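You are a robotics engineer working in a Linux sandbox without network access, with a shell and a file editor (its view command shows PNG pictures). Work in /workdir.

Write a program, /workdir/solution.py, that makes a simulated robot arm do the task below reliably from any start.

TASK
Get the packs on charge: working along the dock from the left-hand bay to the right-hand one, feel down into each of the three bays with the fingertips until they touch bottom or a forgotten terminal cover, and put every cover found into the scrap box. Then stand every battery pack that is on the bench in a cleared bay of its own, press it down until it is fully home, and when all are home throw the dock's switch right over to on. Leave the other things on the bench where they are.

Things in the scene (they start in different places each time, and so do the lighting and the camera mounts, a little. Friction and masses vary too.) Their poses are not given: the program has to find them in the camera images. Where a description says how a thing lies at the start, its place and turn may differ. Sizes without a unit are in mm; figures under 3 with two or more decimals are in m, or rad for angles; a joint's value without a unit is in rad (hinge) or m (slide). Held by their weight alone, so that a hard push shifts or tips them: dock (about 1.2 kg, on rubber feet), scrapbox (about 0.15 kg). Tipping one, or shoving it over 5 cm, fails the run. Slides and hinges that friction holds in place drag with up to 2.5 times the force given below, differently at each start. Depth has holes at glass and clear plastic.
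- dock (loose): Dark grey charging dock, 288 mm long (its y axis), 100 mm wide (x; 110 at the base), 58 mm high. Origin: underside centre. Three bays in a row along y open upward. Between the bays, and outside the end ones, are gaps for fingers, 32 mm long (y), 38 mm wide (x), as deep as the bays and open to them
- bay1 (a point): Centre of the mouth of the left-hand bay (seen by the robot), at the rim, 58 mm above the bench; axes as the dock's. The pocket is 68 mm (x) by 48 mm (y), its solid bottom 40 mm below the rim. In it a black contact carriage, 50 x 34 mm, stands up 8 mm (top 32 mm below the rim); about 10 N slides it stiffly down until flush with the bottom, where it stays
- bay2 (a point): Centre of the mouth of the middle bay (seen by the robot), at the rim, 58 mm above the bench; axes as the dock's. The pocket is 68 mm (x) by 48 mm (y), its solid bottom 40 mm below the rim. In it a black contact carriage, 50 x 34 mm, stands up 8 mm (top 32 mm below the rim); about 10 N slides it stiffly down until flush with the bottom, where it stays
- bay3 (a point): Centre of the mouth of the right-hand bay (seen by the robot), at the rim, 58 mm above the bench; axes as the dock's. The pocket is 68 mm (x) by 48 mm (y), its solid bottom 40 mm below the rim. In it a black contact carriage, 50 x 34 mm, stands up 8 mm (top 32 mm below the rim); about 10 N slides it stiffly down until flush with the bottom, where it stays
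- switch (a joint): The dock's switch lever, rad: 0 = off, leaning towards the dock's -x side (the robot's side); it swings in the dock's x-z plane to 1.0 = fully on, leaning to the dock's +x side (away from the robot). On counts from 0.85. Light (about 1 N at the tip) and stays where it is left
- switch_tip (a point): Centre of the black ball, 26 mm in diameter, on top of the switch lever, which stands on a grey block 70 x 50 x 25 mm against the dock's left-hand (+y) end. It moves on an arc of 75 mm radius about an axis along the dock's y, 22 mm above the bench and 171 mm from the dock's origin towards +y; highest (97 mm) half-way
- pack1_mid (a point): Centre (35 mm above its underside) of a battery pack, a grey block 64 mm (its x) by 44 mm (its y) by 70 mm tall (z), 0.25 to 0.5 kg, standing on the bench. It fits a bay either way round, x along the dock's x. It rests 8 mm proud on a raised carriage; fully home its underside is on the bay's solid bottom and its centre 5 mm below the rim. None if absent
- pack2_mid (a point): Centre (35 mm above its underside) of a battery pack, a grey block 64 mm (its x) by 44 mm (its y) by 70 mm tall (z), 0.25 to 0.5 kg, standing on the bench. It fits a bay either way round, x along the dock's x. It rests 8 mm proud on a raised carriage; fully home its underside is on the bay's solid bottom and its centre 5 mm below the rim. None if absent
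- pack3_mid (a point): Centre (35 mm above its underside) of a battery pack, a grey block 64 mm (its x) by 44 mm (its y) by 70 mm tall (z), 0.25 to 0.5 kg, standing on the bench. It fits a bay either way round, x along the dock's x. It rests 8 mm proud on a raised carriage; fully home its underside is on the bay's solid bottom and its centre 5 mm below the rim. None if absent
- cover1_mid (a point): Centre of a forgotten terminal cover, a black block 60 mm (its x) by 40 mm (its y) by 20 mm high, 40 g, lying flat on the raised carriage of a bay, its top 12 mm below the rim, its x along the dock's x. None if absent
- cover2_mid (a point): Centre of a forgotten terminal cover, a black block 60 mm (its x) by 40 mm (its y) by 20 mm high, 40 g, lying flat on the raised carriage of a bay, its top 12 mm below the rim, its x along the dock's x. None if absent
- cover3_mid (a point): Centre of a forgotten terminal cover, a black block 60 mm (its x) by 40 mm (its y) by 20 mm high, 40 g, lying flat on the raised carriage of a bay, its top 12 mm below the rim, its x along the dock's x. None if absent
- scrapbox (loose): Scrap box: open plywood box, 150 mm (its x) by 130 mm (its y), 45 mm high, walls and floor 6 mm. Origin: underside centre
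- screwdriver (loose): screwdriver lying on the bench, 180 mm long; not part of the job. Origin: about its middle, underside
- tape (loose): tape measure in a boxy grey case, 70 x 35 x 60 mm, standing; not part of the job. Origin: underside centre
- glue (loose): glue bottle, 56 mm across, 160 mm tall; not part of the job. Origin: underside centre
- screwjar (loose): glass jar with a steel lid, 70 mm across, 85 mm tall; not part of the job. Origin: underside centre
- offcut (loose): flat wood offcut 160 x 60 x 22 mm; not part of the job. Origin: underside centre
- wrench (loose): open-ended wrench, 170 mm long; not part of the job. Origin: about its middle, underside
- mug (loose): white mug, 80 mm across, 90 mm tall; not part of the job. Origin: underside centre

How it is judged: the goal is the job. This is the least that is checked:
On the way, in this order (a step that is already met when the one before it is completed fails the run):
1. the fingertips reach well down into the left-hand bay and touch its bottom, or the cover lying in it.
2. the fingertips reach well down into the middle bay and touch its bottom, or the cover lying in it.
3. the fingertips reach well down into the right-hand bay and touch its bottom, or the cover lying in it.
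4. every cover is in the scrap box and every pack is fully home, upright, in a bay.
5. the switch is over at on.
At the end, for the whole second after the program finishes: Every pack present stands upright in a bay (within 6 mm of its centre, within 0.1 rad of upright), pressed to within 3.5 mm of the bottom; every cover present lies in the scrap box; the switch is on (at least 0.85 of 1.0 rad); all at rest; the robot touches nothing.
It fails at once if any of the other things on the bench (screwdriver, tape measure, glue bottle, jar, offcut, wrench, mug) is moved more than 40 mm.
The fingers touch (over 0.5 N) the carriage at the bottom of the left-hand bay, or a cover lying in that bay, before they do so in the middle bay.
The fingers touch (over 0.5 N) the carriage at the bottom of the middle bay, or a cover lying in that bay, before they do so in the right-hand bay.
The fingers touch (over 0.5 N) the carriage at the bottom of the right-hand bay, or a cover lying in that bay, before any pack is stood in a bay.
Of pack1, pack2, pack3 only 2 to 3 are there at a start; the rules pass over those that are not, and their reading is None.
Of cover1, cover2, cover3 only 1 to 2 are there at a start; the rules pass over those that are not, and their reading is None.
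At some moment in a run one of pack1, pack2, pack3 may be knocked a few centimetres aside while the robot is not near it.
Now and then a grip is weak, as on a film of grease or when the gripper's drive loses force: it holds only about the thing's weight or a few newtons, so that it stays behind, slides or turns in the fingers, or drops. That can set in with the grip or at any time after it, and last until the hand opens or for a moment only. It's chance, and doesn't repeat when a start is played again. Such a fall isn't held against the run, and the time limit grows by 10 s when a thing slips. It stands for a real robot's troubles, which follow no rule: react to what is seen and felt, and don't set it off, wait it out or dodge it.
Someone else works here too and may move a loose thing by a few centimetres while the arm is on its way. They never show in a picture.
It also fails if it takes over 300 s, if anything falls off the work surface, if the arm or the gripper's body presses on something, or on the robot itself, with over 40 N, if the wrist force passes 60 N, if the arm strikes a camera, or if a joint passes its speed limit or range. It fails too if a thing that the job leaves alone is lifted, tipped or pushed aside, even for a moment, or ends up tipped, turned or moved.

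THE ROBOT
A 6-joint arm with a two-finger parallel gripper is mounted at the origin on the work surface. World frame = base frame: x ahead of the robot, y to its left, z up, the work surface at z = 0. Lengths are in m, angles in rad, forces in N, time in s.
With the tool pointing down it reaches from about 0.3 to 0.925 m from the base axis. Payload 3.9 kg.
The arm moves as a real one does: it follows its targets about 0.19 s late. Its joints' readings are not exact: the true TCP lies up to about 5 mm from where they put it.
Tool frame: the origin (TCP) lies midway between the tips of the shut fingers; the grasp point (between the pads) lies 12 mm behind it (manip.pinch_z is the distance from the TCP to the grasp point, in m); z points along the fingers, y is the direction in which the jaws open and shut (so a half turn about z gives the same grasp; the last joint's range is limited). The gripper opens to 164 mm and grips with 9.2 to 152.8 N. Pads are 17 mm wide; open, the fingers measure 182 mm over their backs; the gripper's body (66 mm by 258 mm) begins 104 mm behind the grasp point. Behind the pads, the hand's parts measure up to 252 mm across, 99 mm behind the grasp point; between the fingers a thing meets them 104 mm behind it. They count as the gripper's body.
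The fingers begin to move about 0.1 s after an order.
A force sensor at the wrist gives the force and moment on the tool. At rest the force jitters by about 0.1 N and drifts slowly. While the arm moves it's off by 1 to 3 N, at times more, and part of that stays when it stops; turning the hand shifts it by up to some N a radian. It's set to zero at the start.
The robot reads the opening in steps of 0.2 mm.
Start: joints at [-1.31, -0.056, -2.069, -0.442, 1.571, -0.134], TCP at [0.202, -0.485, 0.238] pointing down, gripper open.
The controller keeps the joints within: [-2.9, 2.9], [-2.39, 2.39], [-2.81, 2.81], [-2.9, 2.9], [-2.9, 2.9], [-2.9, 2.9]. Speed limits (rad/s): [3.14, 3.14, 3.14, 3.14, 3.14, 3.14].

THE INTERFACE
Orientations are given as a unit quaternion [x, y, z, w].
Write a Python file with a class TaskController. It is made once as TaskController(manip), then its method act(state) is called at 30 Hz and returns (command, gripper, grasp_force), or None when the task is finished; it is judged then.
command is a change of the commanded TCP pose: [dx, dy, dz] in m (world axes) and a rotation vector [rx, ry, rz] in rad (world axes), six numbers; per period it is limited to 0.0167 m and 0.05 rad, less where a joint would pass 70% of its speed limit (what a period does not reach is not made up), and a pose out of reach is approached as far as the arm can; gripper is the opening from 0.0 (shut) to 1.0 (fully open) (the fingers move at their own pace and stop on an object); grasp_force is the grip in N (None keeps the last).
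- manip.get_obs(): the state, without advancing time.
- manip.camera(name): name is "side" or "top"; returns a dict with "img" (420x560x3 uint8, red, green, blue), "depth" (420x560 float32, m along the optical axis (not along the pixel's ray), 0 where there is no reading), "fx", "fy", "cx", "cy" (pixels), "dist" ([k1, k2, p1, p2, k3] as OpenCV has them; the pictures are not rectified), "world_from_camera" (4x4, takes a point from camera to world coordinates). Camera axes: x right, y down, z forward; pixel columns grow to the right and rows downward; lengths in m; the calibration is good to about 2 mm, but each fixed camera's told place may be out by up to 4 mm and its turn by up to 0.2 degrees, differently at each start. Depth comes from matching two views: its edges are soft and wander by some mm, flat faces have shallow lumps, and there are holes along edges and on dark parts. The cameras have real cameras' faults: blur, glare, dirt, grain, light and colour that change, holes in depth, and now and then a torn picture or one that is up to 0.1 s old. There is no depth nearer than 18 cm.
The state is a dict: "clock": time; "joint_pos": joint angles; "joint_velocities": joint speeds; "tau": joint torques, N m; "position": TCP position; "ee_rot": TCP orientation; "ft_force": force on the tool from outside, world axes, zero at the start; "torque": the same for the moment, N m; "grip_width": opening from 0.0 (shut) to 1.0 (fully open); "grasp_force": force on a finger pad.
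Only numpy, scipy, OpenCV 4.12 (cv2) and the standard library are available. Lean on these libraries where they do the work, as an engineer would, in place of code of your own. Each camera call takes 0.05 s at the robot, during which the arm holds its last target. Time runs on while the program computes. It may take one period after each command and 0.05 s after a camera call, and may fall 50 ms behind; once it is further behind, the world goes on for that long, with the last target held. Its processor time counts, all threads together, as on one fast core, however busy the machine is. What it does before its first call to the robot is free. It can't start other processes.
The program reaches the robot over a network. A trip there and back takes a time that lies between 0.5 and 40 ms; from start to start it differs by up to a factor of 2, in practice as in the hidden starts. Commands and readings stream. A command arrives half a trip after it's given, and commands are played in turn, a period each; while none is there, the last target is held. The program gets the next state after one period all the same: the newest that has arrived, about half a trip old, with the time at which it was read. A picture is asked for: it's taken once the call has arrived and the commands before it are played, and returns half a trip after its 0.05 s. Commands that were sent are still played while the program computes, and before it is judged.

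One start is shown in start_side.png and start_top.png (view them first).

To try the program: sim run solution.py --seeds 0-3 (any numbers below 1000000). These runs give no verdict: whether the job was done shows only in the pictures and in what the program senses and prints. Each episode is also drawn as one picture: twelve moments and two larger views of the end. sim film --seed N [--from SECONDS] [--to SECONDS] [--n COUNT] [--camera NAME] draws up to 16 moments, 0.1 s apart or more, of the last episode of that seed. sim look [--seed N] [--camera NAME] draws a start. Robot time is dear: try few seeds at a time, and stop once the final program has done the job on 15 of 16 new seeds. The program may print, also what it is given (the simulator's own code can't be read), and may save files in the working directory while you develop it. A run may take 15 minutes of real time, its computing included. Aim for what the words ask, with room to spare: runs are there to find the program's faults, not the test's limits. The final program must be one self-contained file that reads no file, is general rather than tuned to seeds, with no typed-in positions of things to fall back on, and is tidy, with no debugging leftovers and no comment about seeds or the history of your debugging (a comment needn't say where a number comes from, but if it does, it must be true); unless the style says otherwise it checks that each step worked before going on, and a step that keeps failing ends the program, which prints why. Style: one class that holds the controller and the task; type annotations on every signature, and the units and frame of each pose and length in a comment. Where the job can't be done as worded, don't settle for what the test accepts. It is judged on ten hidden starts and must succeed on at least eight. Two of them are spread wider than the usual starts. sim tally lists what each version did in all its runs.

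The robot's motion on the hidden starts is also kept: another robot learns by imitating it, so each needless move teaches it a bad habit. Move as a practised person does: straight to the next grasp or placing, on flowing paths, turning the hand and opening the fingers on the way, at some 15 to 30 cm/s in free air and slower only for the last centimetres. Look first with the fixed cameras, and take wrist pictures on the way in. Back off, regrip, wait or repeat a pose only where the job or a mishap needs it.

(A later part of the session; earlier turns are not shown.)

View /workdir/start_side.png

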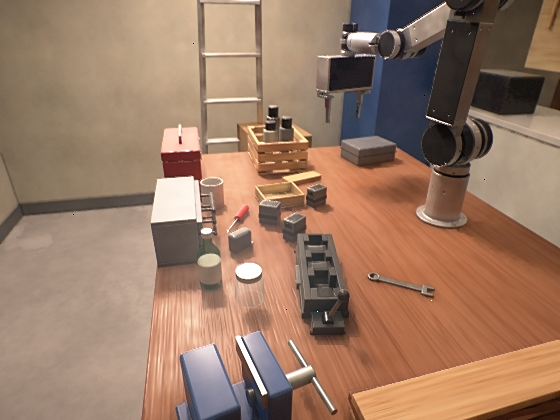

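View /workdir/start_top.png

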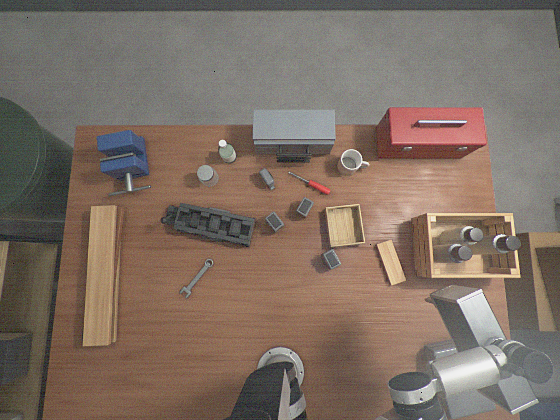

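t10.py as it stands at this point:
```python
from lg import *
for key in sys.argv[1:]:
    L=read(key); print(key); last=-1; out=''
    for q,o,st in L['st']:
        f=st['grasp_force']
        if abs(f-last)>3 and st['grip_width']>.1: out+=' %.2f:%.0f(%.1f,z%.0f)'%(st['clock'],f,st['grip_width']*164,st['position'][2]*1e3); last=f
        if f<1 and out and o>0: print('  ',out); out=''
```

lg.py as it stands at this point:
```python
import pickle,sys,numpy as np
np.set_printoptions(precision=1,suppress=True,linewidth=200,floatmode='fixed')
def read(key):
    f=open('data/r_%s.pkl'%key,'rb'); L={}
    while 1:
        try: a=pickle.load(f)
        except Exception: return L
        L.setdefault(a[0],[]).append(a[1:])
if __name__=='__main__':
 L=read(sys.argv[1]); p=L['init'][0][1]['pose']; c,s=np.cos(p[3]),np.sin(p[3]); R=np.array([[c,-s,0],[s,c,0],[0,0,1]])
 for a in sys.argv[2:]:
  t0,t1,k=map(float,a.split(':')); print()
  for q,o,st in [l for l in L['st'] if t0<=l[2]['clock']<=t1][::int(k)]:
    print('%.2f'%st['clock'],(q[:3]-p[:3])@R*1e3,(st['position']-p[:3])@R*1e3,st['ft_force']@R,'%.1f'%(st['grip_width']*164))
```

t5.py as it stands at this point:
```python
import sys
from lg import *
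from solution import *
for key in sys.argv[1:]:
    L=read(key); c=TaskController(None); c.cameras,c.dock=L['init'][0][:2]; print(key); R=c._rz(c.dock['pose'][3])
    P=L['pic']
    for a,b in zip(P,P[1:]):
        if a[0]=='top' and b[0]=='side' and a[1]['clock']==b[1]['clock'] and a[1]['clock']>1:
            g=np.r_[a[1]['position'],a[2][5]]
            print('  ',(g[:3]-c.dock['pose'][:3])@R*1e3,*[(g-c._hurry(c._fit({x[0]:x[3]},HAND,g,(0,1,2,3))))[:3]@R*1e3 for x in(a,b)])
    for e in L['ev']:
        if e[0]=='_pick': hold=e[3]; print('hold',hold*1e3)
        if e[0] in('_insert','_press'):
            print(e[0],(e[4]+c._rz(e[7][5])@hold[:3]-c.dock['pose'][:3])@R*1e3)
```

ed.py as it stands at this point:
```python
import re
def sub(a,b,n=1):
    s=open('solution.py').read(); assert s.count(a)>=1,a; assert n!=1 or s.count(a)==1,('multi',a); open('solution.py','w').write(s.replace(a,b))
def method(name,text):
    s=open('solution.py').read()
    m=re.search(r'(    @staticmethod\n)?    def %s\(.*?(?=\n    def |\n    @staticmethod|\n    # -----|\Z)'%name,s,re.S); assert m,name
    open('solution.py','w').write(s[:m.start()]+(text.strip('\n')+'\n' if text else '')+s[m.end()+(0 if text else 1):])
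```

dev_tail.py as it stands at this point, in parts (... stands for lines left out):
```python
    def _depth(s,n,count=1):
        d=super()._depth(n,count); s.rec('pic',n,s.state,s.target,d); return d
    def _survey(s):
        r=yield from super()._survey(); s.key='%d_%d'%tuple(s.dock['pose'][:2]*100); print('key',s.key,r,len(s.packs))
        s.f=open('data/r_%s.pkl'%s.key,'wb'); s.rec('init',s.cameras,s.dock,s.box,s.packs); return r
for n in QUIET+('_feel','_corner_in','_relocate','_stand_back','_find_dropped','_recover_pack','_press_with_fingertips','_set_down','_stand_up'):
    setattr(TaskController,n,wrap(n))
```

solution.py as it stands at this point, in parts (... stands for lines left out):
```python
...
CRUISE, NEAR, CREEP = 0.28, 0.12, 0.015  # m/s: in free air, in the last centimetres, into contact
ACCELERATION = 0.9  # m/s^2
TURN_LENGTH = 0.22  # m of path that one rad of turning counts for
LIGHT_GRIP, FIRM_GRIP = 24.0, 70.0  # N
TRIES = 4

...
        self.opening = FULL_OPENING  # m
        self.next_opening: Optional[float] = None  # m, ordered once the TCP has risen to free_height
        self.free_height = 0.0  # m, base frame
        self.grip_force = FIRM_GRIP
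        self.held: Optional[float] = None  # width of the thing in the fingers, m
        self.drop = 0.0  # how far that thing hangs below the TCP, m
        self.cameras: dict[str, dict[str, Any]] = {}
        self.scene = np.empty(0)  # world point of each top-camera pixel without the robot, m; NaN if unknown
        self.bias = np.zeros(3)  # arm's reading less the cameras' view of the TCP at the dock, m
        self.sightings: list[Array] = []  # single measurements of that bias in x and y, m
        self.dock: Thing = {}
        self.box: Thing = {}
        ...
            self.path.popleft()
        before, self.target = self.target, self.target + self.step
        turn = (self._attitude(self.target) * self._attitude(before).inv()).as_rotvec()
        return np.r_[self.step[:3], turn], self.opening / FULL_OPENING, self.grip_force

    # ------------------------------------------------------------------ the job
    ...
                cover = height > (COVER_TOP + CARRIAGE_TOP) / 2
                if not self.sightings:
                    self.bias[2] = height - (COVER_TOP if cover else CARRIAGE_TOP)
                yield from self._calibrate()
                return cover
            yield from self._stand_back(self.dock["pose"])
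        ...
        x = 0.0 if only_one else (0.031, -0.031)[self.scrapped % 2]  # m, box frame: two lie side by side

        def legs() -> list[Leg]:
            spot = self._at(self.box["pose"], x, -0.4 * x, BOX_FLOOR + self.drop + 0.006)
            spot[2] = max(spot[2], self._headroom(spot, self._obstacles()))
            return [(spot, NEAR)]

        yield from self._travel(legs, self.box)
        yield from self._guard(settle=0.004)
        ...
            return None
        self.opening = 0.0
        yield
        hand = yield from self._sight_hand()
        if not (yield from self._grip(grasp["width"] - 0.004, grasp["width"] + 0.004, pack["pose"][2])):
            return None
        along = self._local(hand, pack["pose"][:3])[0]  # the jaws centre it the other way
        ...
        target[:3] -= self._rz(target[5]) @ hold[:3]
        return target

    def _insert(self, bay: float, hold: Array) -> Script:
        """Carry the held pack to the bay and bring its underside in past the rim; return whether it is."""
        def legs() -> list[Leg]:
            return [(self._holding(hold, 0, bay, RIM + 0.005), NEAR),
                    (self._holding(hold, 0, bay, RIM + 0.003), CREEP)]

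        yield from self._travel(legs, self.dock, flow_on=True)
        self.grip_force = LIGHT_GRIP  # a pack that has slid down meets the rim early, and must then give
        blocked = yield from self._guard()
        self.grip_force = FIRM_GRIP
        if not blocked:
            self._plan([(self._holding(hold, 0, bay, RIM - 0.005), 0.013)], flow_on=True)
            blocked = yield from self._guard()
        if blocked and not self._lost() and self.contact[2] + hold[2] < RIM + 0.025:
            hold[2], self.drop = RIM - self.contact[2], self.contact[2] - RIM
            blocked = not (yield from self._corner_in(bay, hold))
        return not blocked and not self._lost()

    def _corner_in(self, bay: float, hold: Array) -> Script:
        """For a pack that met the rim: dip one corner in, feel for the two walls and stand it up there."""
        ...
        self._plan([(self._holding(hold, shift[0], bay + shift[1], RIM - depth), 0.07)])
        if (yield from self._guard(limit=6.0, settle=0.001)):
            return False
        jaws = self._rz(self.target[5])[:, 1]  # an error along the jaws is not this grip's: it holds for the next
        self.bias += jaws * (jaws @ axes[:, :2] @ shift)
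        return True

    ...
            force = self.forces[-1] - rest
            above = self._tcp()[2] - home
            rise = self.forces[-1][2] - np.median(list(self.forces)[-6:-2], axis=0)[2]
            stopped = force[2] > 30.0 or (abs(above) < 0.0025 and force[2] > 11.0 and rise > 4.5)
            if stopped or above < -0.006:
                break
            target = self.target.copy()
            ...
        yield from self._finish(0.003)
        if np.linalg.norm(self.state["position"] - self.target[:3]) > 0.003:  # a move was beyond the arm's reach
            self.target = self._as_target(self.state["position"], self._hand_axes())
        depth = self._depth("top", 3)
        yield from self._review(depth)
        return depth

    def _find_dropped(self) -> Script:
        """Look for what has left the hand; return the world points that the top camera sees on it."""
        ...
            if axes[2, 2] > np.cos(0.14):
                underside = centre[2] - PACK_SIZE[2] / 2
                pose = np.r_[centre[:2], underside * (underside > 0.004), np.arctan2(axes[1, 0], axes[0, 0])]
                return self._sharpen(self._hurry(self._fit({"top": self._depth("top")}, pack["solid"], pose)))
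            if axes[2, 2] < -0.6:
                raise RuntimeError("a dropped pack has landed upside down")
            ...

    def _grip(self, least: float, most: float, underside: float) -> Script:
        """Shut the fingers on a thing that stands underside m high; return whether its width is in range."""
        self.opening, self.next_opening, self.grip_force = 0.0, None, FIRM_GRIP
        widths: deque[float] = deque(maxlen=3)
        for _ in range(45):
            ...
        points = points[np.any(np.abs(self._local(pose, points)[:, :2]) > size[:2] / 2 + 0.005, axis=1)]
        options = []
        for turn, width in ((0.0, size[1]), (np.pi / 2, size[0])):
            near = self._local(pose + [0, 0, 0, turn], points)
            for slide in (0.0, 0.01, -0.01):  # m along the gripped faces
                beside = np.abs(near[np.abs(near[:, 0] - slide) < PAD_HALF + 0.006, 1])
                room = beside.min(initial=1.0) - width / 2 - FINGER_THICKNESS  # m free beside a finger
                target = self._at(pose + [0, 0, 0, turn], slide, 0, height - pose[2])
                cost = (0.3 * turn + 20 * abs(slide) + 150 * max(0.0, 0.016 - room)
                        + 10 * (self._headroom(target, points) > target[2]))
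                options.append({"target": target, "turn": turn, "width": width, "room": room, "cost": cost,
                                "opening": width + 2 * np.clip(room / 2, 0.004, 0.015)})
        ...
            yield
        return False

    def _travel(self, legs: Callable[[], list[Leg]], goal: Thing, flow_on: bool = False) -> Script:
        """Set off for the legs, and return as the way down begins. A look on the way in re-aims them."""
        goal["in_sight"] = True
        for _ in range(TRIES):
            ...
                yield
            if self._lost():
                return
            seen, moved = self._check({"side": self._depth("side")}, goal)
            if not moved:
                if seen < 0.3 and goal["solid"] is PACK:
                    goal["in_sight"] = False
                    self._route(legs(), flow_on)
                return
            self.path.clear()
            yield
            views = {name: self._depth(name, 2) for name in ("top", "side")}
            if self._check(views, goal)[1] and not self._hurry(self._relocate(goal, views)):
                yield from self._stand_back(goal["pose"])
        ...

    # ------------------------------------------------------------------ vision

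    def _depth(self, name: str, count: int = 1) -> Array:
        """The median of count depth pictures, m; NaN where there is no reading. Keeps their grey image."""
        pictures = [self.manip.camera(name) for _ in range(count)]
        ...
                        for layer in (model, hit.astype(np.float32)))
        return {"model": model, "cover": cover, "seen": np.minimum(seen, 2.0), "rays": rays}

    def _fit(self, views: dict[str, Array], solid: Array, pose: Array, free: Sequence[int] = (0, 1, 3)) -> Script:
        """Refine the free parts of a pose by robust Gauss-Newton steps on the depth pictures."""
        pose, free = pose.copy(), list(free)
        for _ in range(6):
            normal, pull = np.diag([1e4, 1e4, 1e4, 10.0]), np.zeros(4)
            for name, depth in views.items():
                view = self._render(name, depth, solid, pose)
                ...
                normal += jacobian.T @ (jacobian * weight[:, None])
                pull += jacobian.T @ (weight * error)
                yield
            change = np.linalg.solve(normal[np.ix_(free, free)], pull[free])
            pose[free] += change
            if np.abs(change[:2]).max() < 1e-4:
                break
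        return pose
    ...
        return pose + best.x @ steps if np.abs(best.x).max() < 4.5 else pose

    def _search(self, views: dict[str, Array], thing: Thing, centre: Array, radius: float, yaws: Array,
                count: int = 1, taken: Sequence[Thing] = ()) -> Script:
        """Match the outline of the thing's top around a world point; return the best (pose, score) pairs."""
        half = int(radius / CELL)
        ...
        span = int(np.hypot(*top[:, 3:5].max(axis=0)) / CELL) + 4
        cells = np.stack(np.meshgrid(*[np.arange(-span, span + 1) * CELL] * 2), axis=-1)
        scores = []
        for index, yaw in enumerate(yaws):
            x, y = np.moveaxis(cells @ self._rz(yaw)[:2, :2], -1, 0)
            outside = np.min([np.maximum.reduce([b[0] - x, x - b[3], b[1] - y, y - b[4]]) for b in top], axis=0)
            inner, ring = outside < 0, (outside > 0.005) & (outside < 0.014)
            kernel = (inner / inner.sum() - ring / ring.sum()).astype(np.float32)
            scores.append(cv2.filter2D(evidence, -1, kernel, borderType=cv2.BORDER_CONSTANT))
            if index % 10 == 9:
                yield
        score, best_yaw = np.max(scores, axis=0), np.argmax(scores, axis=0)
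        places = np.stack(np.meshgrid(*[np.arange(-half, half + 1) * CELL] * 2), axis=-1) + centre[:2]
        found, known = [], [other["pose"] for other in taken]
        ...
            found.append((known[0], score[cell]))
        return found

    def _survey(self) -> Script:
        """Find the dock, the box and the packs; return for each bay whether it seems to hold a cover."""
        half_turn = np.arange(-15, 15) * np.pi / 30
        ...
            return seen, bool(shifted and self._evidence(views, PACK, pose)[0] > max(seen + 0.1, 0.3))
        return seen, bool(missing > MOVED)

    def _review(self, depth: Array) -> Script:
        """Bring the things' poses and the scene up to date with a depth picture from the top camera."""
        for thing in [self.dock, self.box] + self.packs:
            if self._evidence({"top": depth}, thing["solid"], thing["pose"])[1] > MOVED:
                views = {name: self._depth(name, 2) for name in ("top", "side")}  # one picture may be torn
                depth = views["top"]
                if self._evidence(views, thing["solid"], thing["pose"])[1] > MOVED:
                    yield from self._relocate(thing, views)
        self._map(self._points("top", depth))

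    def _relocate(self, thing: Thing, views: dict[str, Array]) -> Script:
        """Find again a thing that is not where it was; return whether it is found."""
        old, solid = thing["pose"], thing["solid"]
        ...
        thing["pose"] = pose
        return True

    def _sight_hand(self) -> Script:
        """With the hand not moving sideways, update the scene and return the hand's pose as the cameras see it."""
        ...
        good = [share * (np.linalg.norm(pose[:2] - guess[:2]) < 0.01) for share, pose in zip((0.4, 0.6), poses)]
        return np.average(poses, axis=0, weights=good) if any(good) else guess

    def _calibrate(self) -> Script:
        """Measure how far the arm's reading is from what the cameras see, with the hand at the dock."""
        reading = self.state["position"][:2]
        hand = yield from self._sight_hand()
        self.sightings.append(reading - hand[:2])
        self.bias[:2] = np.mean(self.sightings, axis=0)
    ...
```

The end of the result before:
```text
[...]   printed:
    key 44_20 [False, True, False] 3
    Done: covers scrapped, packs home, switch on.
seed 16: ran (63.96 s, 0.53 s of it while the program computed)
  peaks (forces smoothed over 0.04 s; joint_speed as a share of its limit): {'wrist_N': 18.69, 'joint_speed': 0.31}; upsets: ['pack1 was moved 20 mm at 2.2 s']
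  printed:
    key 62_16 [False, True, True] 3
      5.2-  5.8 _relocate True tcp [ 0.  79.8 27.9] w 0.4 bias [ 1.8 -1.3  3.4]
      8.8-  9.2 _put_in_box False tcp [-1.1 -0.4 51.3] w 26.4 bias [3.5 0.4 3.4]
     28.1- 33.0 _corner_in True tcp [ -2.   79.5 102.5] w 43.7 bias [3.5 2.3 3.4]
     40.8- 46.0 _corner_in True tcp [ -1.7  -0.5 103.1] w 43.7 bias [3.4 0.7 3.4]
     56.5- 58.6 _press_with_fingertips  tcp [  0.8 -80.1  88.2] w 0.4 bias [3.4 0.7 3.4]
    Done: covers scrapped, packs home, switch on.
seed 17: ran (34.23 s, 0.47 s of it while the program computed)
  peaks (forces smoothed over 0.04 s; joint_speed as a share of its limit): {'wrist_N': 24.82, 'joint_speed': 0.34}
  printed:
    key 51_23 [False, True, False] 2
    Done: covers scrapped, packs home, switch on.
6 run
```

```bash
cd /workdir; python t10.py 53_22 48_22 62_16 58_21; python lg.py 53_22 22.4:23.7:3;  python lg.py 48_22 26.3:27.6:3; python lg.py 62_16 55.2:56.5:3 27.6:28.2:2 40.3:40.9:2; python t5.py 62_16 58_21
```

```text
53_22
    6.65:70(39.4,z33) 7.82:22(39.9,z120) 7.85:7(39.9,z120) 7.88:3(39.9,z120) 7.95:70(39.2,z120) 10.64:25(39.4,z45) 10.68:0(41.6,z45)
    18.51:66(43.7,z51) 18.54:70(43.7,z51) 18.74:55(43.7,z51) 18.77:52(43.7,z51) 22.98:70(43.7,z65) 23.61:0(44.1,z62)
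    28.74:65(43.7,z51) 28.77:70(43.7,z51) 33.51:0(44.1,z69)
48_22
    6.59:70(39.4,z32) 10.32:0(40.1,z20)
    16.96:70(39.4,z32) 20.25:0(51.3,z19)
    22.88:65(43.7,z51) 22.92:70(43.7,z51) 24.78:49(43.7,z151) 24.82:43(43.7,z151) 24.88:70(43.4,z151) 27.48:0(44.1,z75)
    32.62:67(43.7,z51) 37.52:0(44.1,z69)
    41.31:70(43.7,z51) 46.67:0(44.1,z69)
62_16
    8.75:70(39.4,z33) 8.92:52(39.6,z33) 8.95:17(39.9,z33) 8.98:5(39.9,z33) 9.18:0(36.3,z49)
    11.08:70(39.4,z33) 14.62:0(40.1,z47)
    19.35:70(39.4,z33) 22.48:0(40.1,z49)
    24.52:69(43.7,z51) 34.72:0(44.1,z70)
    37.82:68(43.7,z51) 47.75:0(44.1,z70)
    50.52:66(43.7,z51) 50.55:70(43.7,z51) 56.38:0(44.1,z63)
58_21
    7.45:70(39.4,z33) 7.65:39(39.6,z33) 7.68:12(39.9,z33) 7.72:4(39.9,z33) 7.88:0(39.4,z47)
    9.78:70(39.4,z33) 13.38:0(40.5,z20)
    18.12:70(39.4,z33) 21.38:0(40.5,z20)
    26.73:70(43.7,z51) 31.23:0(44.8,z70)
    34.20:70(43.7,z51) 38.80:0(44.8,z70)
    42.09:70(43.7,z51) 47.01:0(44.1,z70)

22.41 [ 3.7  1.4 66.2] [ 3.9  1.2 68.0] [ 0.5 -0.9  4.6] 43.7
22.51 [ 3.7  1.4 65.7] [ 3.9  1.2 67.3] [-0.0 -1.4  4.4] 43.7
22.61 [ 3.7  1.4 65.2] [ 3.8  1.2 66.7] [ 0.0 -1.1  4.3] 43.7
22.71 [ 3.7  1.4 64.7] [ 3.8  1.2 66.2] [ 0.1 -1.0  4.3] 43.7
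22.81 [ 3.7  1.4 64.2] [ 3.8  1.2 65.7] [ 0.2 -1.0  4.4] 43.7
22.91 [ 3.7  1.4 63.7] [ 3.7  1.2 65.2] [-0.0 -1.1  4.3] 43.7
23.01 [ 3.7  1.4 63.2] [ 3.8  1.2 64.8] [-0.8 -2.2  6.4] 43.7
23.11 [ 3.7  1.3 62.7] [ 3.8  1.2 64.3] [-0.8 -2.4  6.3] 43.7
23.21 [ 3.7  1.3 62.2] [ 3.8  1.2 63.8] [-1.1 -2.3  6.7] 43.7
23.31 [ 3.7  1.3 61.7] [ 3.8  1.2 63.3] [-1.4 -2.2  6.5] 43.7
23.41 [ 3.7  1.3 61.2] [ 3.8  1.2 62.8] [-0.8 -2.4  6.8] 43.7
23.51 [ 3.8  1.2 64.1] [ 3.8  1.2 62.3] [-0.8 -2.1  6.5] 43.7
23.68 [ 3.8  1.2 65.2] [ 2.8  1.0 62.2] [-0.4 -0.6 -0.4] 50.6

26.32 [ 4.4 81.6 93.1] [  4.6  81.6 102.5] [-0.3  0.6 -3.8] 43.4
26.42 [ 4.4 81.6 88.6] [ 4.5 81.5 98.7] [-0.5  0.2 -5.0] 43.4
26.52 [ 4.4 81.6 84.1] [ 4.5 81.5 94.4] [ 0.1  0.4 -4.5] 43.4
26.62 [ 4.4 81.6 79.6] [ 4.5 81.5 90.0] [-0.1  0.2 -3.8] 43.4
26.72 [ 4.4 81.6 75.1] [ 4.5 81.5 85.5] [ 0.1  0.5 -3.4] 43.4
26.82 [ 4.4 81.6 72.6] [ 4.5 81.5 81.0] [ 0.0 -0.4 -4.1] 43.4
26.92 [ 4.2 81.5 74.8] [ 4.8 81.6 77.4] [-4.5 -3.2  5.7] 43.4
27.02 [ 3.9 81.4 73.7] [ 4.7 81.6 76.0] [-4.0 -2.0  5.1] 43.4
27.12 [ 3.7 81.4 72.5] [ 4.7 81.6 75.5] [-3.9 -1.6  5.2] 43.4
27.22 [ 3.6 81.4 71.4] [ 4.6 81.6 74.7] [-3.8 -1.8  5.8] 43.4
27.32 [ 4.8 81.7 76.0] [ 4.8 81.7 74.5] [-15.0 -10.1  27.7] 43.4
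27.48 [ 4.8 81.7 76.0] [ 4.5 81.6 74.5] [-0.4  0.2  2.1] 44.1
27.58 [ 4.8 81.7 78.1] [ 4.0 81.2 74.4] [-0.7 -0.1 -0.2] 53.1

55.22 [  3.4 -79.1  64.4] [  5.5 -79.3  67.8] [-0.5 -0.6  8.5] 43.7
55.32 [  3.4 -79.1  63.9] [  5.6 -79.3  67.4] [ 0.4 -0.7  8.5] 43.7
55.42 [  3.4 -79.1  63.4] [  5.6 -79.3  67.0] [ 0.3 -0.9  8.7] 43.7
55.52 [  3.4 -79.1  62.9] [  5.6 -79.3  66.5] [ 0.4 -0.8  8.7] 43.7
55.62 [  3.4 -79.1  62.4] [  5.6 -79.3  66.0] [ 0.2 -0.9  8.4] 43.7
55.72 [  3.4 -79.1  61.9] [  5.6 -79.3  65.5] [ 0.5 -0.7  8.7] 43.7
55.82 [  3.4 -79.1  61.4] [  5.6 -79.3  65.0] [ 0.2 -0.7  8.9] 43.7
55.92 [  3.4 -79.1  60.9] [  5.6 -79.3  64.5] [ 0.2 -0.7  8.7] 43.7
56.02 [  3.4 -79.1  60.4] [  5.6 -79.3  64.0] [ 0.1 -0.8  8.5] 43.7
56.12 [  3.4 -79.1  59.9] [  5.6 -79.3  63.5] [ 0.1 -0.8  8.6] 43.7
56.22 [  5.6 -79.3  64.5] [  5.6 -79.3  63.0] [ 0.1 -0.7  8.6] 43.7
56.38 [  5.6 -79.3  64.5] [  5.2 -79.3  62.6] [0.8 0.6 0.7] 44.1
56.48 [  5.6 -79.3  66.6] [  4.4 -79.4  62.6] [-0.1  0.4 -0.3] 53.1

27.62 [  4.0  80.5 110.7] [  4.1  79.8 115.7] [ 0.7  0.5 -3.2] 43.7
27.68 [  4.0  80.5 109.8] [  4.3  80.0 114.1] [ 0.1  0.2 -3.1] 43.7
27.75 [  4.0  80.5 109.0] [  4.3  80.1 112.9] [ 0.3  0.2 -2.5] 43.7
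27.82 [  4.0  80.5 108.1] [  4.3  80.2 111.9] [ 0.5  0.4 -3.0] 43.7
27.88 [  4.0  80.5 107.2] [  4.3  80.2 110.9] [ 0.6  0.2 -2.5] 43.7
27.95 [  4.0  80.5 106.4] [  4.2  80.2 109.9] [ 0.3  0.1 -2.8] 43.7
28.02 [  4.3  80.3 111.2] [  4.3  80.3 109.2] [-2.1 -0.2  2.1] 43.7
28.08 [  4.1  80.3 112.5] [  4.6  80.5 108.8] [-6.0 -2.0  8.7] 43.7
28.15 [  3.6  79.8 114.1] [  4.5  80.4 108.8] [-2.9 -1.3  4.1] 43.7

40.32 [  3.9   2.5 112.0] [  4.1   1.9 120.7] [ 0.6  0.6 -4.3] 43.7
40.38 [  3.9   2.5 111.2] [  4.1   2.0 117.1] [ 0.2  0.2 -3.8] 43.7
40.45 [  3.9   2.5 110.3] [  4.1   2.1 114.9] [ 0.6 -0.2 -3.3] 43.7
40.52 [  3.9   2.5 109.5] [  4.2   2.2 113.6] [ 0.5 -0.1 -3.4] 43.7
40.58 [  3.9   2.5 108.6] [  4.2   2.3 112.4] [ 0.5  0.6 -3.2] 43.7
40.65 [  3.9   2.5 107.7] [  4.2   2.3 111.4] [ 0.8  0.3 -3.2] 43.7
40.72 [  3.9   2.5 106.9] [  4.1   2.3 110.4] [ 0.4  0.4 -2.9] 43.7
40.78 [  4.2   2.4 111.7] [  4.2   2.4 109.7] [-3.0 -0.7  3.7] 43.7
40.85 [  4.0   2.3 113.0] [  4.6   2.4 109.4] [-8.6 -2.1 11.9] 43.7
62_16
   [ 2.3 78.8 28.9] [ 4.5  1.1 -0.4] [3.3 0.3 1.2]
   [ 2.3 78.8 28.9] [3.7 1.3 0.9] [3.8 1.0 0.0]
   [ 4.2  0.8 48.7] [ 4.3  2.0 -0.7] [ 2.3 -0.2  0.6]
   [  4.4 -79.6  48.3] [ 3.9  1.9 -0.6] [ 2.2 -0.8  1.0]
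   [ -55.5 -430.7   52.4] [ 5.1 -1.5 -0.7] [ 1.0 -2.5  1.0]
   [-106.0 -289.9   52.4] [ 5.5  0.9 -1.1] [ 1.4 -0.9  0.7]
   [  81.9 -264.8   52.4] [ 4.6  0.9 -0.4] [ 3.2 -1.9  0.2]
hold [ -0.7   0.0 -47.6   0.0]
_insert [ 0.7 82.0 58.4]
_press [ 1.6 82.5 22.1]
hold [ -0.6   0.0 -47.6   0.0]
_insert [ 1.0  0.5 58.8]
_press [ 1.7  0.9 22.2]
hold [ -0.8   0.0 -47.6   0.0]
_insert [  3.4 -79.2  59.1]
_press [  4.8 -79.3  15.2]
_press [  3.3 -79.2  44.0]
58_21
   [ 1.1 79.2 49.0] [2.4 0.0 0.7] [ 2.0 -2.0  1.0]
   [ 1.1 79.2 49.0] [ 2.7 -0.6  1.4] [ 2.7 -1.3 -0.7]
   [ 2.9 -1.4 48.8] [ 3.1 -1.4  0.5] [ 1.9 -2.1  1.2]
   [  2.9 -81.7  28.0] [ 3.3 -0.8  0.7] [ 2.1 -2.7  1.0]
   [  -1.6 -240.7   52.5] [ 2.9 -0.6  0.4] [ 1.3 -4.3  0.8]
   [ -87.7 -253.3   52.6] [ 2.0 -3.0  0.1] [ 0.6 -3.3 -0.2]
   [-203.4 -370.9   52.5] [ 0.9 -3.2 -0.5] [ 1.2 -3.8 -0.1]
hold [ -1.1   0.0 -47.6   0.0]
_insert [ 2.5 78.2 59.1]
_press [ 2.8 78.3 22.0]
hold [ -1.8   0.0 -47.6   0.0]
_insert [ 2.5 -1.8 59.2]
_press [ 2.8 -1.8 22.2]
hold [ -1.3   0.0 -47.6   0.0]
_insert [  2.5 -81.8  59.2]
_press [  2.8 -81.8  22.3]
```

```bash
cd /workdir; cat > e4.py <<'E'
from ed import *
import re
sub("LIGHT_GRIP, FIRM_GRIP = 24.0, 70.0  # N","GRIP_FORCE = 70.0  # N")
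sub("        self.grip_force = FIRM_GRIP\n        self.held","        self.held")
sub("self.opening / FULL_OPENING, self.grip_force","self.opening / FULL_OPENING, GRIP_FORCE")
sub("self.opening, self.next_opening, self.grip_force = 0.0, None, FIRM_GRIP","self.opening, self.next_opening = 0.0, None")
sub("# single measurements of that bias in x and y, m","# that bias in x and y as the top and the side camera measured it, m")
method('_insert','''
    def _insert(self, bay: float, hold: Array) -> Script:
        """Carry the held pack to the bay and bring its underside in past the rim; return whether it is."""
        def legs() -> list[Leg]:
            return [(self._holding(hold, 0, bay, RIM + 0.005), NEAR), (self._holding(hold, 0, bay, RIM - 0.005), 0.014)]

        def has_slid(depth: Array) -> bool:
            slide = self._slide(depth, hold)
            hold[2], self.drop = hold[2] - slide, self.drop + slide
            return slide > 0

        yield from self._travel(legs, self.dock, flow_on=True, also=has_slid)
        blocked = yield from self._guard()
        if blocked and not self._lost() and self.contact[2] + hold[2] < RIM + 0.025:
            hold[2], self.drop = RIM - self.contact[2], self.contact[2] - RIM
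            blocked = not (yield from self._corner_in(bay, hold))
        return not blocked and not self._lost()
''')
sub("self.bias += jaws * (jaws @ axes[:, :2] @ shift)","self.bias += 0.5 * jaws * (jaws @ axes[:, :2] @ shift)")
sub("is not this grip's: it holds for the next","will partly come again with the next pack")
sub("force[2] > 11.0 and","force[2] > 13.0 and"); sub("above < -0.006","above < -0.004")
sub('''    def _travel(self, legs: Callable[[], list[Leg]], goal: Thing, flow_on: bool = False) -> Script:
        """Set off for the legs, and return as the way down begins. A look on the way in re-aims them."""''',
'''    def _travel(self, legs: Callable[[], list[Leg]], goal: Thing, flow_on: bool = False,
                also: Optional[Callable[[Array], bool]] = None) -> Script:
        """Set off for the legs, and return as the way down begins.

        A side picture on the way in re-aims them if the goal has moved, or if also(depth) says so.
        """''')
sub('''            seen, moved = self._check({"side": self._depth("side")}, goal)
            if not moved:
                if seen < 0.3 and goal["solid"] is PACK:
                    goal["in_sight"] = False
                    self._route(legs(), flow_on)
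''','''            depth = self._depth("side")
            seen, moved = self._check({"side": depth}, goal)
            if not moved:
                goal["in_sight"] = seen > 0.3 or goal["solid"] is not PACK
                if not goal["in_sight"] or (also is not None and also(depth)):
                    self._route(legs(), flow_on)
''')
sub('''        hand = yield from self._sight_hand()
        if not (yield from self._grip(''','''        depth = self._depth("top")
        hand = self._sight_hand("top", depth)
        hand[:2] += np.mean(self.sightings, axis=0)[0] - self.bias[:2]  # this camera's own error, as at the dock
        self._review(depth)
        if not (yield from self._grip(''')
method('_sight_hand','''
    def _sight_hand(self, name: str, depth: Array, doubt: float = 0.01) -> Array:
        """The hand's pose in a camera's picture; as the arm reads it, if the two differ by over doubt m."""
        axes = self._hand_axes()
        guess = np.r_[self._tcp(), np.arctan2(axes[1, 0], axes[0, 0])]
        pose = self._fit({name: depth}, HAND, guess, free=(0, 1, 2, 3))
        return pose if np.linalg.norm(pose[:2] - guess[:2]) < doubt else guess

    def _slide(self, depth: Array, hold: Array) -> float:
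        """How far (m) the held pack has slid down in the fingers, from a side picture; 0 if hardly at all."""
        views, hand = {"side": depth}, self._sight_hand("side", depth, doubt=0.04)
        pose = np.r_[hand[:3] + self._rz(hand[3]) @ hold[:3], hand[3] + hold[3]]
        trials = [pose - [0, 0, slide, 0] for slide in np.arange(0, 0.021, 0.004)]
        best = max(trials, key=lambda trial: self._evidence(views, PACK, trial) @ [1, -3])
        best = self._fit(views, PACK, best, free=(0, 1, 2))
        slide = pose[2] - best[2] - 0.002  # a held pack looks about 2 mm lower than it is
        return slide if 0.0025 < slide < 0.025 and self._evidence(views, PACK, best)[0] > 0.5 else 0.0
''')
method('_calibrate','''
    def _calibrate(self) -> None:
        """Measure how far the arm's reading is from what the cameras see, with the hand in a bay."""
        views = {name: self._depth(name) for name in ("top", "side")}
        self.sightings.append(np.array([self.state["position"][:2] - self._sight_hand(name, depth)[:2]
                                        for name, depth in views.items()]))
        self.bias[:2] = np.average(np.mean(self.sightings, axis=0), axis=0, weights=(0.4, 0.6))
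        self._review(views["top"])
''')
sub("yield from self._calibrate()","self._calibrate()")
method('_hurry','')
sub('''                yield
            change = np''','''            change = np''')
sub("        for _ in range(6):\n            normal","        for _ in range(12):\n            normal")
sub("max() < 1e-4:","max() < 1.5e-4:")
sub('''            if index % 10 == 9:
                yield
''','')
sub("for index, yaw in enumerate(yaws):","for yaw in yaws:")
sub("(0, 1, 3)) -> Script:","(0, 1, 3)) -> Array:")
sub("taken: Sequence[Thing] = ()) -> Script:","taken: Sequence[Thing] = ()) -> list[tuple[Array, float]]:")
sub("def _survey(self) -> Script:","def _survey(self) -> list[bool]:")
sub("                break\n            yield\n        else:","                break\n        else:")
sub("depth: Array) -> Script:\n        \"\"\"Bring","depth: Array) -> None:\n        \"\"\"Bring")
sub("views: dict[str, Array]) -> Script:","views: dict[str, Array]) -> bool:")
s=open('solution.py').read()
s=re.sub(r'yield from self\._(survey|review|relocate|search|fit)\(',r'self._\1(',s)
while 'self._hurry(' in s:
    i=s.index('self._hurry('); j=i+12; d=1
    while d: d+={'(':1,')':-1}.get(s[j],0); j+=1
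    s=s[:i]+s[i+12:j-1]+s[j:]
open('solution.py','w').write(s)
sub('''        depth = self._depth("top", 3)
        self._review(depth)
        return depth
''','''        self._review(self._depth("top", 3))
''')
sub('''views = {name: self._depth(name, 2) for name in ("top", "side")}  # one''','''views = {name: self._depth(name) for name in ("top", "side")}  # one''')
sub('''            spot = self._at(self.box["pose"], x, -0.4 * x, BOX_FLOOR + self.drop + 0.006)
            spot[2] = max(spot[2], self._headroom(spot, self._obstacles()))
            return [(spot, NEAR)]
''','''            low = BOX_FLOOR + self.drop + 0.006
            spots = [self._at(self.box["pose"], x, -0.4 * x, low), self._at(self.box["pose"], 0.8 * x, 0, low, np.pi / 2)]
            for spot in spots:  # tall neighbours may keep the hand up, and the less so if it is turned
                spot[2] = max(spot[2], self._headroom(spot, self._obstacles()))
            return [(spots[1] if spots[1][2] < spots[0][2] - 0.04 else spots[0], NEAR)]
''')
sub('''            near = self._local(pose + [0, 0, 0, turn], points)
''','''            near = self._local(pose + [0, 0, 0, turn], points)
            in_dock = self._at(self.dock["pose"], 0, 0, BAY_BOTTOM + PACK_GRIP_HEIGHT, turn)
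            cramped = size is PACK_SIZE and self._headroom(in_dock, points) > in_dock[2]
''')
sub("10 * (self._headroom(target, points) > target[2]))","10 * (cramped or self._headroom(target, points) > target[2]))")
E
python e4.py
python - <<'E'
s=open('dev_tail.py').read()
s=s.replace("r=yield from super()._survey()","r=super()._survey()").replace("'_relocate',","")
s=s.replace("    def _depth(","""    def _relocate(s,t,v):
        o=t['pose']; r=super()._relocate(t,v); print('%5.1f relocate'%s.state['clock'],len(t['solid']),r,(t['pose']-o)*1e3); return r
    def _slide(s,*a):
        r=super()._slide(*a)
        if r: print('%5.1f slide %.1f'%(s.state['clock'],r*1e3))
        return r
    def _lie_of_pack(s,p):
        r=super()._lie_of_pack(p); print('   lie',s._local(s.dock['pose'],r[0])*1e3,'up',r[1][:,2]*100,'x',r[1][:,0]*100); return r
    def _lie_of_cover(s,p):
        r=super()._lie_of_cover(p); print('   cover',s._local(s.dock['pose'],r[0][:3])*1e3,r[1]*1e3); return r
    def _depth(""")
open('dev_tail.py','w').write(s)
E
cat > inject.py <<'E'

Logged=TaskController
class TaskController(Logged):
    """drops the first cover and the first pack once, somewhere along the carry"""
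    todo=None
    def act(s,st):
        r=super().act(st)
        if r is None or not s.dock: return r
        if s.todo is None:
            g=np.random.default_rng(int(s.dock['pose'][0]*1e3)+SALT); s.todo={'pack':g.uniform(*PR),'cover':g.uniform(*CR)}; s.until=0
        if s.held:
            k='cover' if s.held<.042 else 'pack'; p=s._tcp()
            if k=='pack':
                free=[b for b in BAYS if b not in s.loaded]; goal=s._bay_pose(free[-len(s.packs)-1] if len(free)>len(s.packs) else 0,0)
            else: goal=s.box['pose']
            d=np.linalg.norm(p[:2]-goal[:2])
            if k in s.todo and d<s.todo[k] and p[2]>.06: del s.todo[k]; s.until=st['clock']+.1; print('%5.1f INJECT'%st['clock'],k)
        if st['clock']<s.until: return r[0],(s.held+.006)/.164 if s.held else r[1],r[2]
        return r
E
(cat solution.py dev_tail.py; echo 'SALT=0;PR=(.02,.25);CR=(.03,.45)'; cat inject.py) > inj.py; sim run inj.py --seeds 20-25 | grep -v drawn; ls pics
```

```text
seed 20: ran (61.04 s, 0.49 s of it while the program computed)
  peaks (forces smoothed over 0.04 s; joint_speed as a share of its limit): {'wrist_N': 42.75, 'joint_speed': 0.34}; upsets: ['pack1 was moved 26 mm at 9.5 s']
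  printed:
    key 47_17 [False, True, True] 3
     10.0 INJECT cover
      8.3- 10.3 _put_in_box False tcp [  76.3 -357.4  117.1] w 34.9 bias [ 1.2 -0.7  2.8]
     13.0 relocate 1 True [-21.1  15.6   0.    3.9]
     10.8- 13.0 _stand_back  tcp [ 93.1 -41.2 162.3] w 63.4 bias [ 1.2 -0.7  2.8]
     10.3- 13.0 _find_dropped  tcp [ 93.1 -41.2 162.3] w 63.4 bias [ 1.2 -0.7  2.8]
       cover [ 156.8 -358.1    1.5] [60. 40. 20.]
     31.6 INJECT pack
     29.9- 31.9 _insert False tcp [-23.8 -30.9 147.9] w 39.2 bias [ 1.3 -1.2  2.8]
     32.4- 34.2 _stand_back  tcp [ -18.1 -287.8  162.6] w 67.6 bias [ 1.3 -1.2  2.8]
     31.9- 34.2 _find_dropped  tcp [ -18.1 -287.8  162.6] w 67.6 bias [ 1.3 -1.2  2.8]
       lie [  4.2 -76.9  76.1] up [ 80.7 -13.7  57.5] x [-58.4  -2.9  81.1]
     39.6- 43.7 _set_down  tcp [-102.7 -378.8   44.2] w 52.2 bias [ 1.3 -1.2  2.8]
     34.2- 43.7 _stand_up  tcp [-102.7 -378.8   44.2] w 52.2 bias [ 1.3 -1.2  2.8]
     43.7- 45.9 _stand_back  tcp [ -48.  -152.7  162.5] w 60.2 bias [ 1.3 -1.2  2.8]
     43.7- 45.9 _find_dropped  tcp [ -48.  -152.7  162.5] w 60.2 bias [ 1.3 -1.2  2.8]
       lie [-107.3 -376.8   28.3] up [ -0.9   0.8 100. ] x [-98.7  16.1  -1. ]
     31.9- 45.9 _recover_pack [ 373.  -205.1    0.  2997. ] tcp [ -48.  -152.7  162.5] w 60.2 bias [ 1.3 -1.2  2.8]
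     50.5 slide 3.2
    Giving up: a pack does not go home in its bay
seed 21: ran (83.48 s, 0.52 s of it while the program computed)
  peaks (forces smoothed over 0.04 s; joint_speed as a share of its limit): {'wrist_N': 31.15, 'joint_speed': 0.41}; upsets: ['pack1 knocked at 49.5 s']
  printed:
    key 47_23 [True, True, False] 3
      9.2 INJECT cover
      6.8-  9.6 _put_in_box False tcp [ 157.2 -496.5  118.2] w 34.9 bias [-0.6 -1.   3. ]
     10.1- 12.3 _stand_back  tcp [ 164.8 -169.2  162.3] w 63.4 bias [-0.6 -1.   3. ]
      9.6- 12.3 _find_dropped  tcp [ 164.8 -169.2  162.3] w 63.4 bias [-0.6 -1.   3. ]
       cover [ 143.5 -477.8    2.4] [60. 40. 20.]
     36.4 INJECT pack
     34.8- 36.7 _insert False tcp [ 10.5  31.8 144.6] w 38.1 bias [-0.2 -1.6  3. ]
     37.2- 39.1 _stand_back  tcp [ 129.9 -244.5  162.3] w 67.6 bias [-0.2 -1.6  3. ]
     36.7- 39.1 _find_dropped  tcp [ 129.9 -244.5  162.3] w 67.6 bias [-0.2 -1.6  3. ]
       lie [ -9.8 -30.7  80. ] up [-85.5   7.   51.5] x [ -4.3  97.8 -20.6]
     44.9- 48.5 _set_down  tcp [  81.1 -268.5   50.3] w 73.2 bias [-0.2 -1.6  3. ]
     39.1- 48.5 _stand_up  tcp [  81.1 -268.5   50.3] w 73.2 bias [-0.2 -1.6  3. ]
     48.5- 51.0 _stand_back  tcp [-18.7 -13.4 162.6] w 81.3 bias [-0.2 -1.6  3. ]
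     48.5- 51.0 _find_dropped  tcp [-18.7 -13.4 162.6] w 81.3 bias [-0.2 -1.6  3. ]
       lie [ 122.6 -278.6   35. ] up [  1.2   1.  100. ] x [ -0.7 100.   -1. ]
     36.7- 51.0 _recover_pack [ 543.4  -60.5    0.  1628. ] tcp [-18.7 -13.4 162.6] w 81.3 bias [-0.2 -1.6  3. ]
    Done: covers scrapped, packs home, switch on.
seed 22: ran (49.47 s, 0.49 s of it while the program computed)
  peaks (forces smoothed over 0.04 s; joint_speed as a share of its limit): {'wrist_N': 24.88, 'joint_speed': 0.38}
  printed:
    key 53_3 [True, True, False] 2
      8.0 INJECT cover
      6.2-  8.3 _put_in_box False tcp [  38.7 -326.7  114. ] w 33.8 bias [4.1 2.5 2.7]
      8.8- 11.1 _stand_back  tcp [125.   23.4 162. ] w 63.4 bias [4.1 2.5 2.7]
      8.3- 11.1 _find_dropped  tcp [125.   23.4 162. ] w 63.4 bias [4.1 2.5 2.7]
       cover [  37.2 -303.3    0.9] [60. 40. 20.]
     31.1 INJECT pack
     29.5- 31.4 _insert False tcp [  0.8  -1.3 112.7] w 38.1 bias [4.2 2.2 2.7]
     31.8- 33.8 _stand_back  tcp [-76.8 280.6 162.2] w 67.6 bias [4.2 2.2 2.7]
     31.4- 33.8 _find_dropped  tcp [-76.8 280.6 162.2] w 67.6 bias [4.2 2.2 2.7]
       lie [ 1.3  1.8 53.9] up [ 4.2 -3.6 99.8] x [-99.9   0.7   4.2]
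     31.4- 33.8 _recover_pack [ 540.9   36.7   18.9 3217.5] tcp [-76.8 280.6 162.2] w 67.6 bias [4.2 2.2 2.7]
     33.8- 37.2 _press_with_fingertips  tcp [ 0.9 -0.3 88.6] w 0.4 bias [4.2 2.2 2.7]
    Done: covers scrapped, packs home, switch on.
seed 23: ran (106.03 s, 0.51 s of it while the program computed)
  peaks (forces smoothed over 0.04 s; joint_speed as a share of its limit): {'wrist_N': 21.79, 'joint_speed': 0.45}; upsets: ['pack1 was moved 27 mm at 2.2 s', 'pack3 knocked at 36.3 s']
  printed:
    key 45_26 [False, False, True] 3
      5.3 relocate 1 True [21.3 16.6  0.  10.3]
     10.3- 10.6 _put_in_box False tcp [ -1.2 -80.7  45.7] w 34.0 bias [-0.1  2.6  3. ]
     14.0 INJECT cover
     12.5- 14.3 _put_in_box False tcp [ 105.8 -371.2  117.5] w 33.8 bias [-0.1  2.6  3. ]
     14.8- 16.8 _stand_back  tcp [  46.5 -103.8  162.4] w 63.4 bias [-0.1  2.6  3. ]
     14.3- 16.8 _find_dropped  tcp [  46.5 -103.8  162.4] w 63.4 bias [-0.1  2.6  3. ]
       cover [  90.4 -410.     0.3] [60. 40. 20.]
     28.9 INJECT pack
     26.4- 29.3 _insert False tcp [ -1.9  74.7 133. ] w 38.1 bias [-0.1  2.6  3. ]
     29.7- 31.7 _stand_back  tcp [ 157.  -193.9  162.4] w 67.6 bias [-0.1  2.6  3. ]
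     29.3- 31.7 _find_dropped  tcp [ 157.  -193.9  162.4] w 67.6 bias [-0.1  2.6  3. ]
       lie [  1.7 121.2  79.6] up [ -2. 100.   2.] x [100.    2.    1.3]
     43.4 relocate 1 True [ -32.4  -52.6    0.  -142.6]
     38.1- 43.7 _set_down  tcp [  20.6 -451.5   44.9] w 74.3 bias [-0.1  2.6  3. ]
     31.7- 43.7 _stand_up  tcp [  20.6 -451.5   44.9] w 74.3 bias [-0.1  2.6  3. ]
     43.8- 46.1 _stand_back  tcp [  15.7 -216.3  162.7] w 82.4 bias [-0.1  2.6  3. ]
     43.7- 46.1 _find_dropped  tcp [  15.7 -216.3  162.7] w 82.4 bias [-0.1  2.6  3. ]
       lie [  17.6 -448.9   34.9] up [ 4.5 -1.4 99.9] x [-99.9  -0.    4.5]
     29.3- 46.1 _recover_pack [  394.8  -176.3     0.  -3134.2] tcp [  15.7 -216.3  162.7] w 82.4 bias [-0.1  2.6  3. ]
     49.2- 49.7 _insert False tcp [  17.6 -449.2   75.8] w 31.1 bias [-0.1  2.6  3. ]
     55.0- 56.3 _corner_in False tcp [ -3.3  74.7 112.5] w 43.7 bias [-0.1  2.6  3. ]
     51.6- 56.3 _insert False tcp [ -3.3  74.7 112.5] w 43.7 bias [-0.1  2.6  3. ]
     56.3- 60.9 _set_down  tcp [  20.7 -452.    47.9] w 50.6 bias [-0.1  2.6  3. ]
     61.0- 63.0 _stand_back  tcp [  15.9 -217.1  161.9] w 58.7 bias [-0.1  2.6  3. ]
     60.9- 63.0 _find_dropped  tcp [  15.9 -217.1  161.9] w 58.7 bias [-0.1  2.6  3. ]
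       lie [  19.2 -449.4   35. ] up [ 2.1 -6.5 99.8] x [-97.2  23.    3.5]
     60.9- 63.0 _recover_pack [ 396.  -177.7    0.  2902.6] tcp [  15.9 -217.1  161.9] w 58.7 bias [-0.1  2.6  3. ]
     68.8- 70.1 _corner_in False tcp [ -5.1  74.7 112.3] w 43.7 bias [-0.1  2.6  3. ]
     65.4- 70.1 _insert False tcp [ -5.1  74.7 112.3] w 43.7 bias [-0.1  2.6  3. ]
     70.1- 74.8 _set_down  tcp [  20.6 -452.    47.9] w 50.6 bias [-0.1  2.6  3. ]
     74.8- 76.8 _stand_back  tcp [  15.9 -217.1  161.9] w 58.7 bias [-0.1  2.6  3. ]
     74.8- 76.8 _find_dropped  tcp [  15.9 -217.1  161.9] w 58.7 bias [-0.1  2.6  3. ]
       lie [  20.5 -448.9   35.1] up [ 1.9 -7.8 99.7] x [-98.   19.6   3.4]
     74.8- 76.8 _recover_pack [ 397.2 -178.2    0.  2878.5] tcp [  15.9 -217.1  161.9] w 58.7 bias [-0.1  2.6  3. ]
     82.7- 83.9 _corner_in False tcp [ -5.7  74.7 112.2] w 43.7 bias [-0.1  2.6  3. ]
     79.3- 83.9 _insert False tcp [ -5.7  74.7 112.2] w 43.7 bias [-0.1  2.6  3. ]
     83.9- 88.6 _set_down  tcp [  20.6 -452.    47.9] w 50.6 bias [-0.1  2.6  3. ]
     88.6- 90.6 _stand_back  tcp [  15.9 -217.2  161.9] w 58.7 bias [-0.1  2.6  3. ]
     88.6- 90.6 _find_dropped  tcp [  15.9 -217.2  161.9] w 58.7 bias [-0.1  2.6  3. ]
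       lie [  21.8 -450.4   35.1] up [ -1.    0.6 100. ] x [-96.8  25.   -1.1]
     88.6- 90.6 _recover_pack [ 397.8 -178.1    0.  2892.9] tcp [  15.9 -217.2  161.9] w 58.7 bias [-0.1  2.6  3. ]
     96.5- 97.8 _corner_in False tcp [ -5.1  74.7 112.3] w 43.7 bias [-0.1  2.6  3. ]
     93.1- 97.8 _insert False tcp [ -5.1  74.7 112.3] w 43.7 bias [-0.1  2.6  3. ]
     97.8-102.4 _set_down  tcp [  20.6 -452.    47.9] w 50.6 bias [-0.1  2.6  3. ]
    102.5-104.5 _stand_back  tcp [  15.9 -217.2  161.9] w 58.7 bias [-0.1  2.6  3. ]
    102.4-104.5 _find_dropped  tcp [  15.9 -217.2  161.9] w 58.7 bias [-0.1  2.6  3. ]
       lie [  20.8 -451.1   35.2] up [  1.2  -0.3 100. ] x [-97.2  23.3   1.2]
    102.4-104.5 _recover_pack [ 397.4 -178.     0.  2879. ] tcp [  15.9 -217.2  161.9] w 58.7 bias [-0.1  2.6  3. ]
    Giving up: a pack cannot be brought into a bay
seed 24: ran (66.45 s, 0.52 s of it while the program computed)
  peaks (forces smoothed over 0.04 s; joint_speed as a share of its limit): {'wrist_N': 9.98, 'joint_speed': 0.49}; upsets: ['pack1 was moved 35 mm at 2.7 s', 'pack1 knocked at 32.8 s']
  printed:
    key 41_26 [False, True, True] 2
      5.3 relocate 1 True [-31.4 -14.2   0.   12.9]
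     10.1 INJECT cover
      8.7- 10.5 _put_in_box False tcp [  61.  -305.9  115.1] w 34.9 bias [ 2.9 -2.4  2.9]
     10.9- 13.0 _stand_back  tcp [ 12.3 -54.6 162. ] w 63.4 bias [ 2.9 -2.4  2.9]
     10.5- 13.0 _find_dropped  tcp [ 12.3 -54.6 162. ] w 63.4 bias [ 2.9 -2.4  2.9]
       cover [  77. -238.    0.] [60. 40. 20.]
     32.7 INJECT pack
     32.8 slide 10.0
     30.8- 33.0 _insert False tcp [  8.3 -34.9 153.7] w 36.9 bias [ 3.  -2.6  2.9]
     33.5- 35.3 _stand_back  tcp [  67.7 -286.9  162.4] w 67.6 bias [ 3.  -2.6  2.9]
     33.0- 35.3 _find_dropped  tcp [  67.7 -286.9  162.4] w 67.6 bias [ 3.  -2.6  2.9]
       lie [ -4.9 -95.9  80.1] up [-84.4 -53.6  -0.4] x [ 53.6 -84.4   2.6]
     35.3- 40.4 _stand_up  tcp [  24.6 -107.1  164.4] w 56.4 bias [ 3.  -2.6  2.9]
     40.7- 43.5 _stand_back  tcp [  81.4 -363.3  242.7] w 64.5 bias [ 3.  -2.6  2.9]
     40.4- 43.5 _find_dropped  tcp [  81.4 -363.3  242.7] w 64.5 bias [ 3.  -2.6  2.9]
       lie [ -4.8 -93.9  80.3] up [-85.9 -50.9  -4.6] x [ 50.9 -86.1   1.8]
     43.5- 48.6 _stand_up  tcp [  24.5 -105.8  170.5] w 56.4 bias [ 3.  -2.6  2.9]
     49.0- 51.8 _stand_back  tcp [  82.  -363.2  248.9] w 64.5 bias [ 3.  -2.6  2.9]
     48.6- 51.8 _find_dropped  tcp [  82.  -363.2  248.9] w 64.5 bias [ 3.  -2.6  2.9]
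       lie [ -5.  -94.8  79.9] up [-86.6 -49.9  -2.1] x [ 50.  -86.6  -0.4]
     51.8- 56.9 _stand_up  tcp [  23.2 -107.7  167.4] w 56.4 bias [ 3.  -2.6  2.9]
     57.2- 60.1 _stand_back  tcp [  79.  -365.3  245.9] w 64.5 bias [ 3.  -2.6  2.9]
     56.9- 60.1 _find_dropped  tcp [  79.  -365.3  245.9] w 64.5 bias [ 3.  -2.6  2.9]
       lie [ -5.3 -95.1  79.6] up [-82.9 -55.9  -2.5] x [ 55.9 -82.9   1. ]
     60.1- 65.1 _stand_up  tcp [  21.9 -113.2  166.7] w 56.4 bias [ 3.  -2.6  2.9]
    Giving up: a dropped pack cannot be stood up
seed 25: ran (57.87 s, 0.53 s of it while the program computed)
  peaks (forces smoothed over 0.04 s; joint_speed as a share of its limit): {'wrist_N': 36.85, 'joint_speed': 0.41}
  printed:
    key 44_27 [True, True, False] 2
      8.9 INJECT cover
      6.9-  9.2 _put_in_box False tcp [  87.2 -373.9  105.7] w 34.9 bias [2.4 0.5 2.8]
      9.7- 11.9 _stand_back  tcp [ 77.6 -67.7 162. ] w 63.4 bias [2.4 0.5 2.8]
      9.2- 11.9 _find_dropped  tcp [ 77.6 -67.7 162. ] w 63.4 bias [2.4 0.5 2.8]
       cover [  86.  -388.5    0. ] [60. 40. 20.]
     32.5- 32.9 _insert False tcp [ -27.7 -294.4   74. ] w 34.5 bias [ 2.8 -0.1  2.8]
     36.6 INJECT pack
     36.9- 41.6 _corner_in True tcp [  1.5   1.2 115.2] w 43.2 bias [2.7 1.5 2.8]
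    Done: covers scrapped, packs home, switch on.
6 run
a.png
all.png
film_18_0.png
film_18_1.png
film_21_0.png
film_21_1.png
film_21_2.png
film_25_2.png
film_25_3.png
film_25_4.png
film_25_5.png
film_33_10.png
film_33_11.png
film_33_4.png
film_33_5.png
film_33_6.png
film_33_7.png
film_33_8.png
film_33_9.png
film_38_4.png
film_38_5.png
film_38_6.png
film_38_7.png
film_38_8.png
film_40_4.png
film_40_5.png
film_46_12.png
film_46_13.png
film_46_14.png
film_46_15.png
film_46_16.png
film_46_17.png
film_52_20.png
film_52_21.png
film_52_22.png
film_52_23.png
film_52_24.png
film_52_25.png
part_0_6.png
part_1_8.png
side.png
top.png
```

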